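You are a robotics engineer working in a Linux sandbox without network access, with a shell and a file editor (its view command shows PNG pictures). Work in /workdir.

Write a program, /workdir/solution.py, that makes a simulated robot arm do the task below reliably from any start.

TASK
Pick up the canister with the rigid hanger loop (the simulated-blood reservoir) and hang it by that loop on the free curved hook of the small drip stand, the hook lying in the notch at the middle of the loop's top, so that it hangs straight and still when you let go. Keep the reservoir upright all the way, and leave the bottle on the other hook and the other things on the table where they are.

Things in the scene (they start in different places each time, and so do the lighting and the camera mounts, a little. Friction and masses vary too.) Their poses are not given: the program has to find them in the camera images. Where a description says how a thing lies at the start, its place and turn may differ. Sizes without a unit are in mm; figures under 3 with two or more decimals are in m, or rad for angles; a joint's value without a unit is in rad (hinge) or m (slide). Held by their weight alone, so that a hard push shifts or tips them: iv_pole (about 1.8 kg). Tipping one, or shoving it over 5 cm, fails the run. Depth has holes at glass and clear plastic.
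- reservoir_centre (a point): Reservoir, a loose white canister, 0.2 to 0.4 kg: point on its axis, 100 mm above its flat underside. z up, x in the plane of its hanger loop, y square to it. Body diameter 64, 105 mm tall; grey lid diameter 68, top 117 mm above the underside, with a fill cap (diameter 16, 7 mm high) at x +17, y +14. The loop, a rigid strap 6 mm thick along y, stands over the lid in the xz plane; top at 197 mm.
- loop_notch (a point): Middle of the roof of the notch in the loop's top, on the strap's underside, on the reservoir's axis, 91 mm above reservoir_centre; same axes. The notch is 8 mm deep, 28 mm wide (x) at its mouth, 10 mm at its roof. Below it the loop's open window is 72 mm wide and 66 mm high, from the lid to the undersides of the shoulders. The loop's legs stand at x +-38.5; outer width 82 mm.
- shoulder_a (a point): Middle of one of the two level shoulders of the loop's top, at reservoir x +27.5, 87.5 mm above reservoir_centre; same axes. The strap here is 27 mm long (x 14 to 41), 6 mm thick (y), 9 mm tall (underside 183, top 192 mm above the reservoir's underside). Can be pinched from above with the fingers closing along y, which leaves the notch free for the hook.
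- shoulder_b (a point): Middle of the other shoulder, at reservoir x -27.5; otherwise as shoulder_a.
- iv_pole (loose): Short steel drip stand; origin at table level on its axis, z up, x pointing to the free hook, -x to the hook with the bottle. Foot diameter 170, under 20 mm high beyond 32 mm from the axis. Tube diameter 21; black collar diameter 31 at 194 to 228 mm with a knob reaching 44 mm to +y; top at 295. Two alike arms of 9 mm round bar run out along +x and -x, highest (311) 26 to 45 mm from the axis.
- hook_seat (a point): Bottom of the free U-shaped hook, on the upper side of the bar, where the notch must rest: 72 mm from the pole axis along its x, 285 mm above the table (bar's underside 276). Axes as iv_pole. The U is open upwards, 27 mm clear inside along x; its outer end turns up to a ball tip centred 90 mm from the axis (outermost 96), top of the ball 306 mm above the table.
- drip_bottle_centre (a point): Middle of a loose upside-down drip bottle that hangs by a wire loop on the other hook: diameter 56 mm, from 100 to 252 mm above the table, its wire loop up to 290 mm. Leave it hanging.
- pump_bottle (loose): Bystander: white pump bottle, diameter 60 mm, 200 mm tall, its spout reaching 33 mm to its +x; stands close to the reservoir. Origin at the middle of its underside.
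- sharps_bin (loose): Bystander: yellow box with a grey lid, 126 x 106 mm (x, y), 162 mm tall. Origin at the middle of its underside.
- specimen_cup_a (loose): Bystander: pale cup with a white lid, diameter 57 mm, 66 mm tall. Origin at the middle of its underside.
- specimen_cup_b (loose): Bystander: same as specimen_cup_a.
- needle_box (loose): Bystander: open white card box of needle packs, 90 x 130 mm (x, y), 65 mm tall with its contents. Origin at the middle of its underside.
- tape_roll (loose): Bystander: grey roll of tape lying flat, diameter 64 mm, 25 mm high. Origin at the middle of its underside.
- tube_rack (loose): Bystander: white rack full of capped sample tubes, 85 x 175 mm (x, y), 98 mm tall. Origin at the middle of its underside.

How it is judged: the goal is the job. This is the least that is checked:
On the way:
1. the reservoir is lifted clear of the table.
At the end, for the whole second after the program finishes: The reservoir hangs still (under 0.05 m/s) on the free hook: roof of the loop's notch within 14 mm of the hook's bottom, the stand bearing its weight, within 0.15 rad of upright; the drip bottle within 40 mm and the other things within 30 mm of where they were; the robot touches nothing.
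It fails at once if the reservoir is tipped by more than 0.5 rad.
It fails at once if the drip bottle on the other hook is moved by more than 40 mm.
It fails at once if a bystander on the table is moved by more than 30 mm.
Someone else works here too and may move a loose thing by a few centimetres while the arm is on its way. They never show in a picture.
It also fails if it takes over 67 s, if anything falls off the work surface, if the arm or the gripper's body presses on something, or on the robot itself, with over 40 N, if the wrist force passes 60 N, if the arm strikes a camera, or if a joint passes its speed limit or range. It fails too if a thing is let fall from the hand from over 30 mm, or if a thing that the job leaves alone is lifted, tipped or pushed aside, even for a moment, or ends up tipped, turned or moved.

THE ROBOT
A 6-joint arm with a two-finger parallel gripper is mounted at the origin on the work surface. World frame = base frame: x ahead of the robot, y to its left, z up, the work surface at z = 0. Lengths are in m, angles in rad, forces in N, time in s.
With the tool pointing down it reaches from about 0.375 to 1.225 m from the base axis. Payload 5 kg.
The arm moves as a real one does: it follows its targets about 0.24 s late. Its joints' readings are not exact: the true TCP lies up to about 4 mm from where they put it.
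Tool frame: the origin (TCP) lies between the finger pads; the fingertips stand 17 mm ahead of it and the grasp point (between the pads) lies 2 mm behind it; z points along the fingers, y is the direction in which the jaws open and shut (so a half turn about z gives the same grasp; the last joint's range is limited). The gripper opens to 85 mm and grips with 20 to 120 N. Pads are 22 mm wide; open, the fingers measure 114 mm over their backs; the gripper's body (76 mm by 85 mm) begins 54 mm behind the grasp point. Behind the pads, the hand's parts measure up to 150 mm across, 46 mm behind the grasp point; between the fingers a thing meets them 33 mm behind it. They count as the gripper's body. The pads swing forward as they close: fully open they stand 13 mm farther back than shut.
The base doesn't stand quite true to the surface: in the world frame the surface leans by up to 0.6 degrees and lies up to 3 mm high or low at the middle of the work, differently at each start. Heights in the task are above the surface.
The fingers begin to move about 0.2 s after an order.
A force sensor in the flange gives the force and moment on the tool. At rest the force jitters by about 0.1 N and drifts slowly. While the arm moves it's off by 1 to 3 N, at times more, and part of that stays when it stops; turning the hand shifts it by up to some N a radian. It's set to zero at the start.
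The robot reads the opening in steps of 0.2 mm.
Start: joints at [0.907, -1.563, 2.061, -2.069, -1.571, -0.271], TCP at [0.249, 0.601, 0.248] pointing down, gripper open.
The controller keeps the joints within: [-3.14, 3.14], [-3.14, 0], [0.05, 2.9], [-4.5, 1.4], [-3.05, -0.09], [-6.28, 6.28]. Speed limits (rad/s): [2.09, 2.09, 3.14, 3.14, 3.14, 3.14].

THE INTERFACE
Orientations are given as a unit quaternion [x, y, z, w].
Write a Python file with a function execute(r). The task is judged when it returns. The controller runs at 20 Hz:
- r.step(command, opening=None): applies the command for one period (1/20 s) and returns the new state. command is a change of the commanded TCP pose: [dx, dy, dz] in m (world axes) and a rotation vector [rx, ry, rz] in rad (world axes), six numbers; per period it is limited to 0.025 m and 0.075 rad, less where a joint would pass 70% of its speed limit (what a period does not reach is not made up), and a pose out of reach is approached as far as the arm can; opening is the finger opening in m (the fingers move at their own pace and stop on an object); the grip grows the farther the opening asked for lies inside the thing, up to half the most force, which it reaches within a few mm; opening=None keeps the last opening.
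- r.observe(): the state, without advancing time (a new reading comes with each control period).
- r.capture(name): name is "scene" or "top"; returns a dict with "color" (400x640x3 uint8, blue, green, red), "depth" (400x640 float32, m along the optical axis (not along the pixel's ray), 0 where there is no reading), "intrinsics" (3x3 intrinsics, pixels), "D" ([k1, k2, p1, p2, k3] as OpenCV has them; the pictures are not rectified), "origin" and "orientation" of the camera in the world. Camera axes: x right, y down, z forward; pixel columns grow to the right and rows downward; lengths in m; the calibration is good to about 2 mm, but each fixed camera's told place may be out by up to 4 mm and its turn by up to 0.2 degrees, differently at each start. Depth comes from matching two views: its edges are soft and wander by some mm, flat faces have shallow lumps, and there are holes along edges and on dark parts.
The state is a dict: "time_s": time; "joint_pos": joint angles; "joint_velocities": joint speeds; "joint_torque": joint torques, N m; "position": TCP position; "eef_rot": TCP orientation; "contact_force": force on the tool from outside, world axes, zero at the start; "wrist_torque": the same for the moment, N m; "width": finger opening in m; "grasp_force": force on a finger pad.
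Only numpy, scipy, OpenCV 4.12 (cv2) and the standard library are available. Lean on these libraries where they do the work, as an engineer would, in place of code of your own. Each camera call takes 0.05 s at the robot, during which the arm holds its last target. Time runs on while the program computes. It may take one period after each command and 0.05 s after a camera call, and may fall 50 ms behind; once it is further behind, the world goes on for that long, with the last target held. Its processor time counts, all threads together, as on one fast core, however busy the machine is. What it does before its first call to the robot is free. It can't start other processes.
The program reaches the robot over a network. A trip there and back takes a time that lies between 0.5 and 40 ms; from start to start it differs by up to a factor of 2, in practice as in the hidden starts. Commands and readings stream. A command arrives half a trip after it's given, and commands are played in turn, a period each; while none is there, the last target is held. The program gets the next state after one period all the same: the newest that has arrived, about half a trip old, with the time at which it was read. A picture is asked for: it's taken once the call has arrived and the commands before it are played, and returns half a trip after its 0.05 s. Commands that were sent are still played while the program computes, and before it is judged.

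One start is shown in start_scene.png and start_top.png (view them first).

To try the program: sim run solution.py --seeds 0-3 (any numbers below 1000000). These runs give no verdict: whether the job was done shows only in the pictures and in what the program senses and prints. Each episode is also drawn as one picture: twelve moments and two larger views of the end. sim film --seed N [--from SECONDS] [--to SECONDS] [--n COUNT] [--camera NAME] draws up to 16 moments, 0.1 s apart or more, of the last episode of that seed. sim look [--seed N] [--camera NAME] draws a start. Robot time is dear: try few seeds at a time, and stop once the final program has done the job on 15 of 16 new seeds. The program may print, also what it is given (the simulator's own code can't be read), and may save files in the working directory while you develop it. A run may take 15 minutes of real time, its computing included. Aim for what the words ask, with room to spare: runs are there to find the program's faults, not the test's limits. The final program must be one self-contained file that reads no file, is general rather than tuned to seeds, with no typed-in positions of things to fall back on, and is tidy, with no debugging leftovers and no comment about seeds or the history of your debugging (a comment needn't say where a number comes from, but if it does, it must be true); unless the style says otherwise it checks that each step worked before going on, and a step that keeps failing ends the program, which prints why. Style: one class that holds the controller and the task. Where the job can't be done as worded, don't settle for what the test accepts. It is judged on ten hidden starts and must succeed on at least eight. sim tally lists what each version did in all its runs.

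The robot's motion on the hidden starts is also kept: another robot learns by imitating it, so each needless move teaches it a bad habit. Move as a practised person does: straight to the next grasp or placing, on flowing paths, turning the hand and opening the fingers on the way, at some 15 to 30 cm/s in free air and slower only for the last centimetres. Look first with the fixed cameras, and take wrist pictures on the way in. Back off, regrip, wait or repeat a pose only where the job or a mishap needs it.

View /workdir/start_scene.png

View /workdir/start_top.png

```bash
cd /workdir; ls -la; sim --help; nproc; python3 -c "import scipy,numpy,cv2;print(scipy.__version__,numpy.__version__,cv2.__version__)"; python3 -c "import matplotlib"
```

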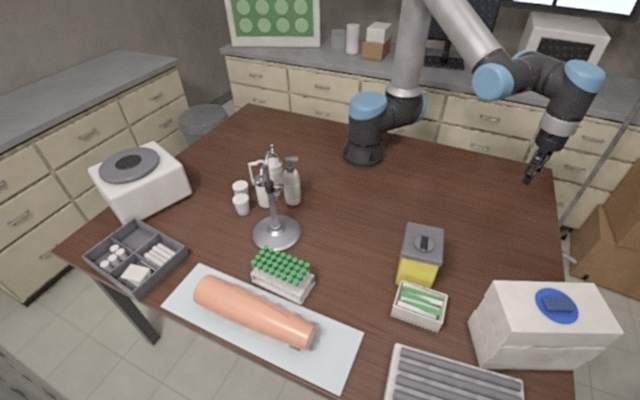

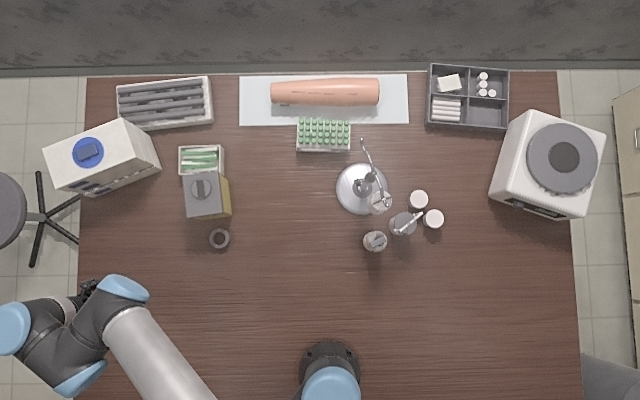

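```text
total 712
drwxr-xr-x  3 agent agent   4096 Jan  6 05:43 .
drwxr-xr-x 23 root  root    4096 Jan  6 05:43 ..
drwxr-xr-x  2 agent agent   4096 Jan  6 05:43 pics
-rw-r--r--  1 agent agent 366172 Jan  1  1970 start_scene.png
-rw-r--r--  1 agent agent 345877 Jan  1  1970 start_top.png
usage: sim [-h] {run,look,film,tally} ...

positional arguments:
  {run,look,film,tally}

options:
  -h, --help            show this help message and exit
4
1.16.1 2.3.5 4.12.0
Traceback (most recent call last):
  File "<string>", line 1, in <module>
    import matplotlib
ModuleNotFoundError: No module named 'matplotlib'
```

```bash
cd /workdir; sim run -h; sim look -h; sim film -h; mkdir -p data; cat > grab.py <<'E'
import numpy as np, pickle, os, time
def execute(r):
    s=r.observe()
    d={'s':s}
    for n in ('scene','top'):
        d[n]=[r.capture(n) for _ in range(3)]
    print(s, r.observe()['time_s'])
    for n in ('scene','top'):
        print({k:v for k,v in d[n][0].items() if k not in('color','depth')})
    k=len(os.listdir('data'))
    pickle.dump(d,open('data/g_%d.pkl'%int(time.time()*1000),'wb'))
E
sim run grab.py --seeds 0-5; ls data pics
```

```text
usage: sim run [-h] [--seeds SEEDS] [--film] program

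positional arguments:
  program

options:
  -h, --help     show this help message and exit
  --seeds SEEDS
  --film
usage: sim look [-h] [--seed SEED] [--camera CAMERA]

options:
  -h, --help       show this help message and exit
  --seed SEED
  --camera CAMERA
usage: sim film [-h] [--seed SEED] [--from START] [--to STOP] [--n N]
                [--camera CAMERA]

options:
  -h, --help       show this help message and exit
  --seed SEED
  --from START
  --to STOP
  --n N
  --camera CAMERA
seed 0: ran (1.62 s)
  peaks (forces smoothed over 0.04 s; joint_speed as a share of its limit): {'wrist_N': 0.03, 'joint_speed': 0.0}
  printed:
    {'time_s': 0.0, 'joint_pos': array([ 0.90699743, -1.56330132,  2.06120506, -2.06879912, -1.57079968,
           -0.27100691]), 'joint_velocities': array([ 5.18221358e-04, -9.62399401e-05, -1.25386044e-03, -2.78801188e-04,
           -6.72834841e-04, -3.07067397e-04]), 'joint_torque': array([-1.17032061e-02, -4.23285198e+01, -4.13898434e+01, -4.11654233e+00,
           -6.80802156e-03,  1.69475693e-03]), 'position': array([0.24881643, 0.60050814, 0.24834373]), 'eef_rot': array([ 8.31495417e-01,  5.55531609e-01,  4.75685433e-05, -1.38946896e-05]), 'contact_force': array([0., 0., 0.]), 'wrist_torque': array([-8.30157742e-05, -1.16805846e-03,  7.06570712e-04]), 'grasp_force': 0.0, 'width': 0.085314} 0.3167
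    {'intrinsics': array([[321.78078781,   0.        , 322.13090728],
           [  0.        , 321.78078781, 203.52377587],
           [  0.        ,   0.        ,   1.        ]]), 'D': array([-0.04681555,  0.        ,  0.        ,  0.        ,  0.        ]), 'origin': array([1.16971952, 0.33074425, 0.86379528]), 'orientation': array([ 0.49228697,  0.7787797 , -0.32530464, -0.21291457])}
    {'intrinsics': array([[414.18601652,   0.        , 320.63193049],
           [  0.        , 414.18601652, 200.86415739],
           [  0.        ,   0.        ,   1.        ]]), 'D': array([-0.02655937,  0.        ,  0.        ,  0.        ,  0.        ]), 'origin': array([0.36330109, 0.01779343, 1.30860075]), 'orientation': array([-0.70289053,  0.70723794, -0.0525607 ,  0.05474267])}
seed 1: ran (1.61 s)
  peaks (forces smoothed over 0.04 s; joint_speed as a share of its limit): {'wrist_N': 0.03, 'joint_speed': 0.0}
  printed:
    {'time_s': 0.0, 'joint_pos': array([ 0.90700052, -1.56329828,  2.06120038, -2.06880215, -1.57079888,
           -0.27099818]), 'joint_velocities': array([-7.78866563e-05,  1.74035498e-04, -5.42420689e-04, -5.63474249e-04,
            9.14605979e-04,  7.49143346e-04]), 'joint_torque': array([-4.53409924e-01, -4.16021211e+01, -4.16023866e+01, -4.13562038e+00,
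           -7.33317779e-03,  3.84526207e-03]), 'position': array([0.24881662, 0.60051187, 0.24834509]), 'eef_rot': array([ 8.31496984e-01,  5.55529263e-01,  4.96613867e-05, -1.50046759e-05]), 'contact_force': array([0., 0., 0.]), 'wrist_torque': array([0.01353846, 0.00902512, 0.00510144]), 'grasp_force': 0.0, 'width': 0.085314} 0.3083
    {'intrinsics': array([[321.78078781,   0.        , 322.13090728],
           [  0.        , 321.78078781, 203.52377587],
           [  0.        ,   0.        ,   1.        ]]), 'D': array([-0.04681555,  0.        ,  0.        ,  0.        ,  0.        ]), 'origin': array([1.17828273, 0.31399833, 0.81747205]), 'orientation': array([ 0.50598289,  0.76372918, -0.33140369, -0.22554523])}
    {'intrinsics': array([[414.18601652,   0.        , 320.63193049],
           [  0.        , 414.18601652, 200.86415739],
           [  0.        ,   0.        ,   1.        ]]), 'D': array([-0.02655937,  0.        ,  0.        ,  0.        ,  0.        ]), 'origin': array([0.35905408, 0.03562355, 1.32993647]), 'orientation': array([-0.69790637,  0.7121309 , -0.05369646,  0.05397193])}
seed 2: ran (1.61 s)
  peaks (forces smoothed over 0.04 s; joint_speed as a share of its limit): {'wrist_N': 0.04, 'joint_speed': 0.0}
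  printed:
    {'time_s': 0.0, 'joint_pos': array([ 0.90700495, -1.56329823,  2.06120253, -2.06879928, -1.57080228,
           -0.2709959 ]), 'joint_velocities': array([-0.00053166, -0.00042718,  0.00040517,  0.00021947, -0.00026386,
           -0.00079602]), 'joint_torque': array([ 8.77805055e-02, -4.25090802e+01, -4.13357048e+01, -4.11198685e+00,
           -5.10483364e-03, -2.87831410e-03]), 'position': array([0.24881348, 0.60051086, 0.24834338]), 'eef_rot': array([ 8.31496386e-01,  5.55530160e-01,  4.77794669e-05, -1.25946040e-05]), 'contact_force': array([0., 0., 0.]), 'wrist_torque': array([-0.00020783,  0.00196684,  0.00148318]), 'grasp_force': 0.0, 'width': 0.085314} 0.3083
    {'intrinsics': array([[321.78078781,   0.        , 322.13090728],
           [  0.        , 321.78078781, 203.52377587],
           [  0.        ,   0.        ,   1.        ]]), 'D': array([-0.04681555,  0.        ,  0.        ,  0.        ,  0.        ]), 'origin': array([1.18802051, 0.334205  , 0.84998341]), 'orientation': array([ 0.49530552,  0.77400314, -0.33588611, -0.20681417])}
    {'intrinsics': array([[414.18601652,   0.        , 320.63193049],
           [  0.        , 414.18601652, 200.86415739],
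           [  0.        ,   0.        ,   1.        ]]), 'D': array([-0.02655937,  0.        ,  0.        ,  0.        ,  0.        ]), 'origin': array([0.35537629, 0.04356994, 1.3308862 ]), 'orientation': array([ 0.71064644, -0.69910169,  0.06234028, -0.04849902])}
seed 3: ran (1.61 s)
  peaks (forces smoothed over 0.04 s; joint_speed as a share of its limit): {'wrist_N': 0.04, 'joint_speed': 0.0}
  printed:
    {'time_s': 0.0, 'joint_pos': array([ 0.9070018 , -1.5632989 ,  2.06119942, -2.06879977, -1.57079447,
           -0.27100013]), 'joint_velocities': array([-5.65097138e-04,  4.10676326e-04, -9.09957178e-05,  6.09982716e-04,
           -5.09611273e-04, -6.14096116e-04]), 'joint_torque': array([ 5.26619052e-01, -4.26470760e+01, -4.12957646e+01, -4.10350438e+00,
            1.54062743e-02, -5.52849772e-04]), 'position': array([0.24881479, 0.60051279, 0.2483458 ]), 'eef_rot': array([ 8.31496087e-01,  5.55530607e-01,  4.85930097e-05, -1.69711964e-05]), 'contact_force': array([0., 0., 0.]), 'wrist_torque': array([-0.01065808,  0.00166935,  0.00812492]), 'grasp_force': 0.0, 'width': 0.085314} 0.3083
    {'intrinsics': array([[321.78078781,   0.        , 322.13090728],
           [  0.        , 321.78078781, 203.52377587],
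           [  0.        ,   0.        ,   1.        ]]), 'D': array([-0.04681555,  0.        ,  0.        ,  0.        ,  0.        ]), 'origin': array([1.17964435, 0.32175184, 0.85342493]), 'orientation': array([ 0.49994942,  0.77383474, -0.32875148, -0.20773263])}
    {'intrinsics': array([[414.18601652,   0.        , 320.63193049],
           [  0.        , 414.18601652, 200.86415739],
           [  0.        ,   0.        ,   1.        ]]), 'D': array([-0.02655937,  0.        ,  0.        ,  0.        ,  0.        ]), 'origin': array([0.35776968, 0.03205213, 1.32902287]), 'orientation': array([ 0.71336357, -0.69747197,  0.04354545, -0.05243155])}
seed 4: ran (1.62 s)
  peaks (forces smoothed over 0.04 s; joint_speed as a share of its limit): {'wrist_N': 0.04, 'joint_speed': 0.0}
  printed:
    {'time_s': 0.0, 'joint_pos': array([ 0.90700137, -1.56329811,  2.06120162, -2.06879724, -1.57079812,
           -0.27100033]), 'joint_velocities': array([-3.49023384e-04, -1.83951694e-05, -1.95782704e-04, -4.30283908e-05,
           -4.91560381e-04,  3.57919362e-04]), 'joint_torque': array([-3.27642483e-01, -4.16512105e+01, -4.15956646e+01, -4.13381739e+00,
           -1.02214526e-02, -2.20855101e-03]), 'position': array([0.24881471, 0.60051062, 0.24834362]), 'eef_rot': array([ 8.31496153e-01,  5.55530508e-01,  4.65390007e-05, -1.43755121e-05]), 'contact_force': array([0., 0., 0.]), 'wrist_torque': array([ 0.00189066, -0.00353616,  0.01654751]), 'grasp_force': 0.0, 'width': 0.085314} 0.3167
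    {'intrinsics': array([[321.78078781,   0.        , 322.13090728],
           [  0.        , 321.78078781, 203.52377587],
           [  0.        ,   0.        ,   1.        ]]), 'D': array([-0.04681555,  0.        ,  0.        ,  0.        ,  0.        ]), 'origin': array([1.19084509, 0.35138273, 0.84492983]), 'orientation': array([ 0.50149227,  0.76344587, -0.34183226, -0.22092221])}
    {'intrinsics': array([[414.18601652,   0.        , 320.63193049],
           [  0.        , 414.18601652, 200.86415739],
           [  0.        ,   0.        ,   1.        ]]), 'D': array([-0.02655937,  0.        ,  0.        ,  0.        ,  0.        ]), 'origin': array([0.35653475, 0.02443785, 1.336918  ]), 'orientation': array([ 0.70920261, -0.70060369,  0.05090209, -0.0599592 ])}
seed 5: ran (1.61 s)
  peaks (forces smoothed over 0.04 s; joint_speed as a share of its limit): {'wrist_N': 0.03, 'joint_speed': 0.0}
  printed:
    {'time_s': 0.0, 'joint_pos': array([ 0.90700199, -1.56330158,  2.06120085, -2.06880464, -1.57079755,
           -0.27100433]), 'joint_velocities': array([ 2.56095561e-05,  9.84142069e-04, -5.07656604e-04, -6.13072211e-04,
           -3.97525624e-04,  1.41232108e-04]), 'joint_torque': array([-6.76020567e-03, -4.25295024e+01, -4.13381535e+01, -4.10798134e+00,
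           -1.48593413e-02,  1.80673597e-03]), 'position': array([0.24881557, 0.60051261, 0.24834717]), 'eef_rot': array([ 8.31494868e-01,  5.55532431e-01,  5.19825738e-05, -1.64662770e-05]), 'contact_force': array([0., 0., 0.]), 'wrist_torque': array([-0.01592517, -0.00560106, -0.00135864]), 'grasp_force': 0.0, 'width': 0.085314} 0.3083
    {'intrinsics': array([[321.78078781,   0.        , 322.13090728],
           [  0.        , 321.78078781, 203.52377587],
           [  0.        ,   0.        ,   1.        ]]), 'D': array([-0.04681555,  0.        ,  0.        ,  0.        ,  0.        ]), 'origin': array([1.17509969, 0.31480095, 0.84772743]), 'orientation': array([ 0.48431888,  0.78210543, -0.32608049, -0.21775636])}
    {'intrinsics': array([[414.18601652,   0.        , 320.63193049],
           [  0.        , 414.18601652, 200.86415739],
           [  0.        ,   0.        ,   1.        ]]), 'D': array([-0.02655937,  0.        ,  0.        ,  0.        ,  0.        ]), 'origin': array([0.35720169, 0.03605171, 1.31919115]), 'orientation': array([-0.70018119,  0.71015781, -0.05524614,  0.04868303])}
6 run
data:
g_1799214251201.pkl
g_1799214251560.pkl
g_1799214251571.pkl
g_1799214251851.pkl
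g_1799214257151.pkl
g_1799214257259.pkl

pics:
```

```bash
cd /workdir; cat > viz.py <<'E'
import numpy as np, pickle, glob, cv2
from scipy.spatial.transform import Rotation as R
def load():
    ds=[pickle.load(open(f,'rb')) for f in sorted(glob.glob('data/g_*.pkl'))]
    return ds
def cloud(c):
    v,u=np.mgrid[:400,:640]
    n=cv2.undistortPoints(np.stack([u,v],-1).reshape(-1,1,2).astype(np.float64),c['intrinsics'],c['D']).reshape(400,640,2)
    P=np.dstack([n,np.ones((400,640))])*c['depth'][...,None]
    return P@R.from_quat(c['orientation']).as_matrix().T+c['origin']
def proj(c,P):
    Q=(np.asarray(P,float).reshape(-1,3)-c['origin'])@R.from_quat(c['orientation']).as_matrix()
    return cv2.projectPoints(Q,np.zeros(3),np.zeros(3),c['intrinsics'],c['D'])[0].reshape(-1,2)
if __name__=='__main__':
    ds=load()
    ox={1.16971952:0,1.17828273:1,1.18802051:2,1.17964435:3,1.19084509:4,1.17509969:5}
    for d in ds:
        k=[v for a,v in ox.items() if abs(a-d['scene'][0]['origin'][0])<1e-6][0]
        pickle.dump(d,open(f'data/s{k}.pkl','wb'))
    for n in('top','scene'):
        cv2.imwrite(f'pics/all_{n}.png',np.vstack([np.hstack([pickle.load(open(f'data/s{k}.pkl','rb'))[n][0]['color'] for k in (i,i+1)]) for i in (0,2,4)]))
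E
python3 viz.py
```

View /workdir/pics/all_top.png

View /workdir/pics/all_scene.png

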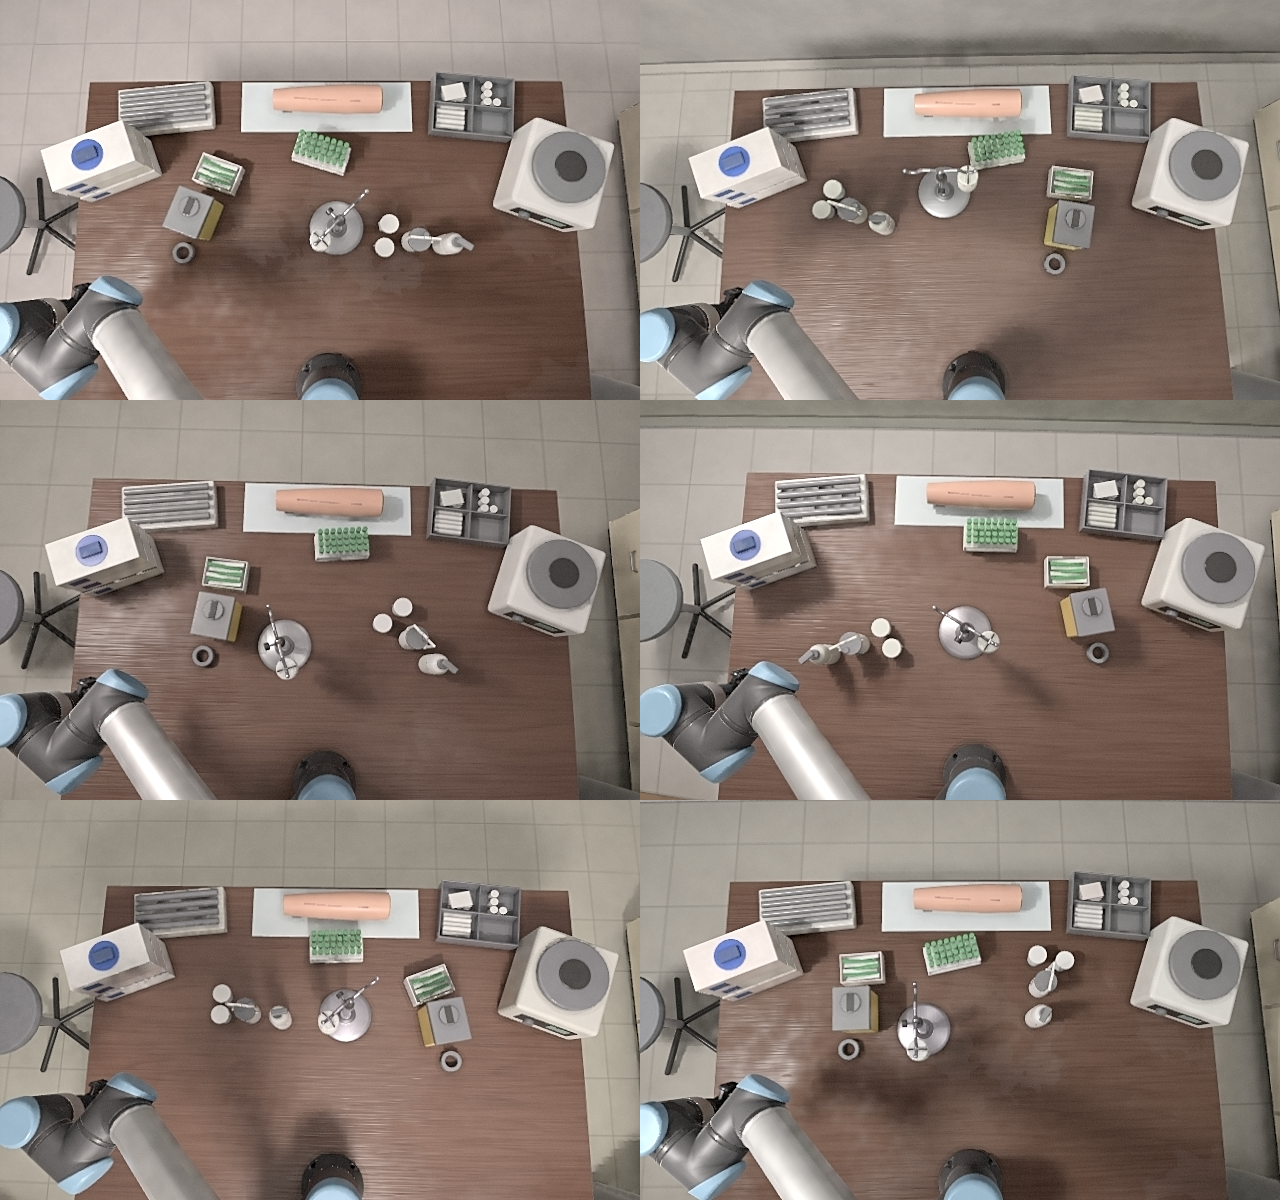

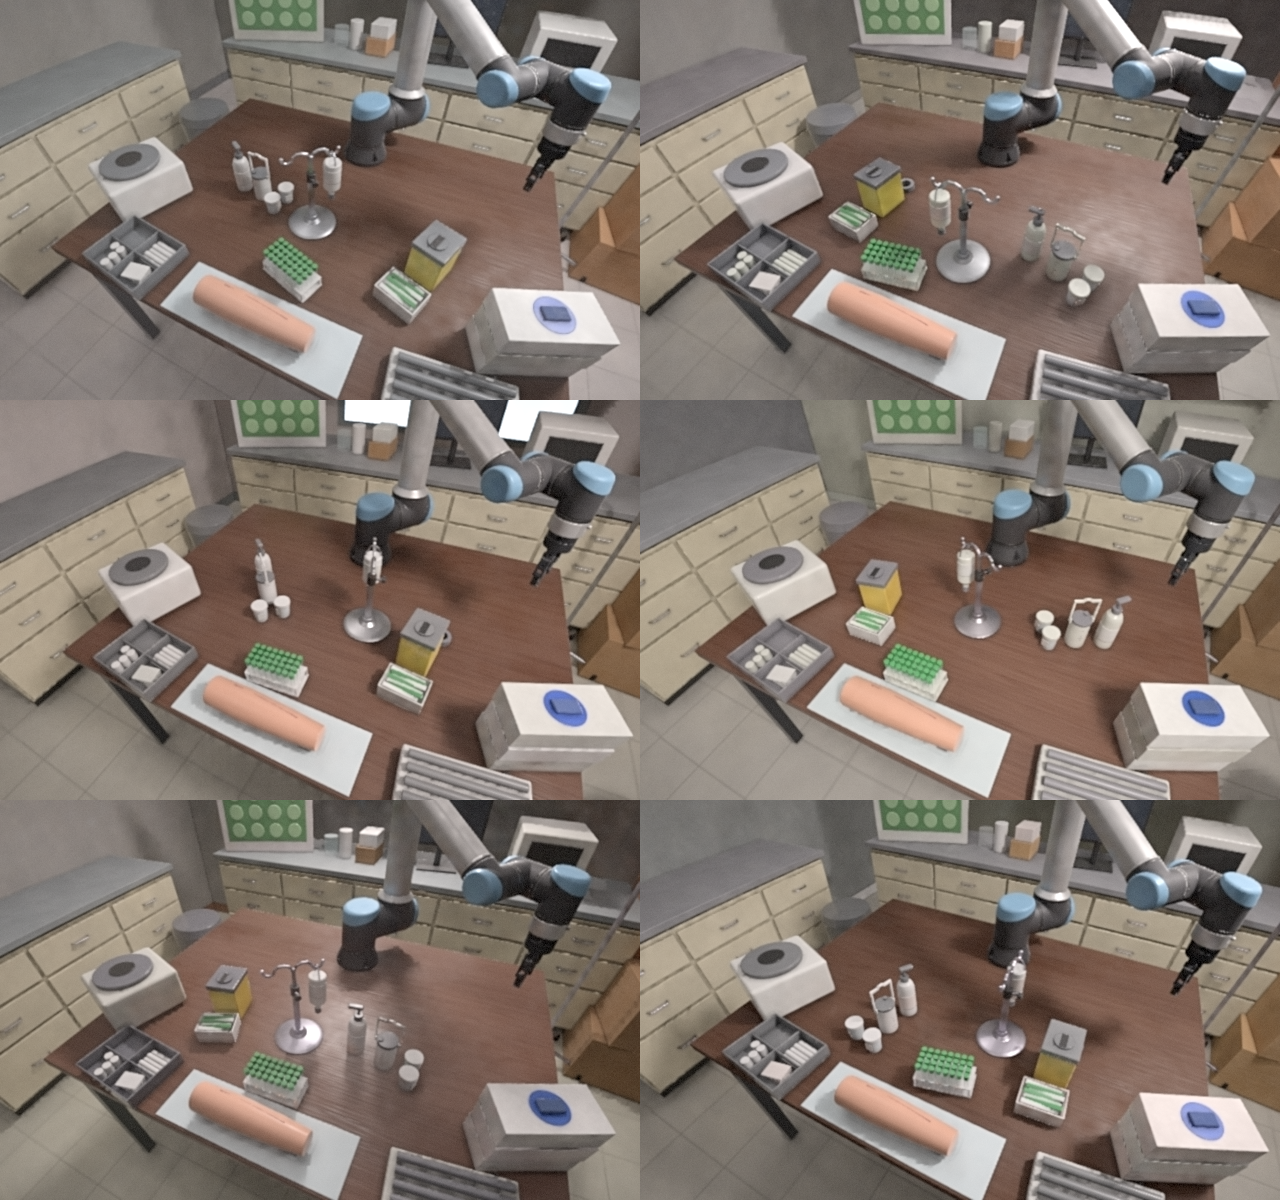

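```bash
cd /workdir; cat > v2.py <<'E'
from viz import *
import sys
def hm(c):
    P=cloud(c); z=P[...,2]
    h=cv2.applyColorMap(np.clip(z/0.33*255,0,255).astype(np.uint8),cv2.COLORMAP_TURBO); h[c['depth']==0]=0
    return h
for n,rois in (('top',[(0,300,175),(1,160,145),(3,150,190)]),('scene',[(0,200,130),(1,280,170),(3,310,130)])):
    rows=[]
    for k,x,y in rois:
        c=pickle.load(open(f'data/s{k}.pkl','rb'))[n]
        H=100 if n=='top' else 130
        rows.append(np.hstack([cv2.resize(i[y:y+H,x:x+200],None,fx=4.5,fy=4.5,interpolation=cv2.INTER_NEAREST) for i in (c[0]['color'],hm(c[0]))]))
        print(np.abs(c[0]['depth']-c[1]['depth'])[(c[0]['depth']>0)&(c[1]['depth']>0)].mean(), ((c[0]['depth']>0)!=(c[1]['depth']>0)).mean(), np.abs(c[0]['color'].astype(float)-c[1]['color']).mean())
    cv2.imwrite(f'pics/z_{n}.png',np.vstack(rows))
E
python3 v2.py
```

View /workdir/pics/z_top.png

View /workdir/pics/z_scene.png

```text
0.005015854 0.0288203125 1.8835625
0.0051420843 0.0290625 1.8246770833333332
0.0051040384 0.03020703125 1.86892578125
0.0050590415 0.03477734375 2.1256171875
0.005024061 0.03533984375 2.0832565104166667
0.004988057 0.0342734375 1.9820520833333333
```

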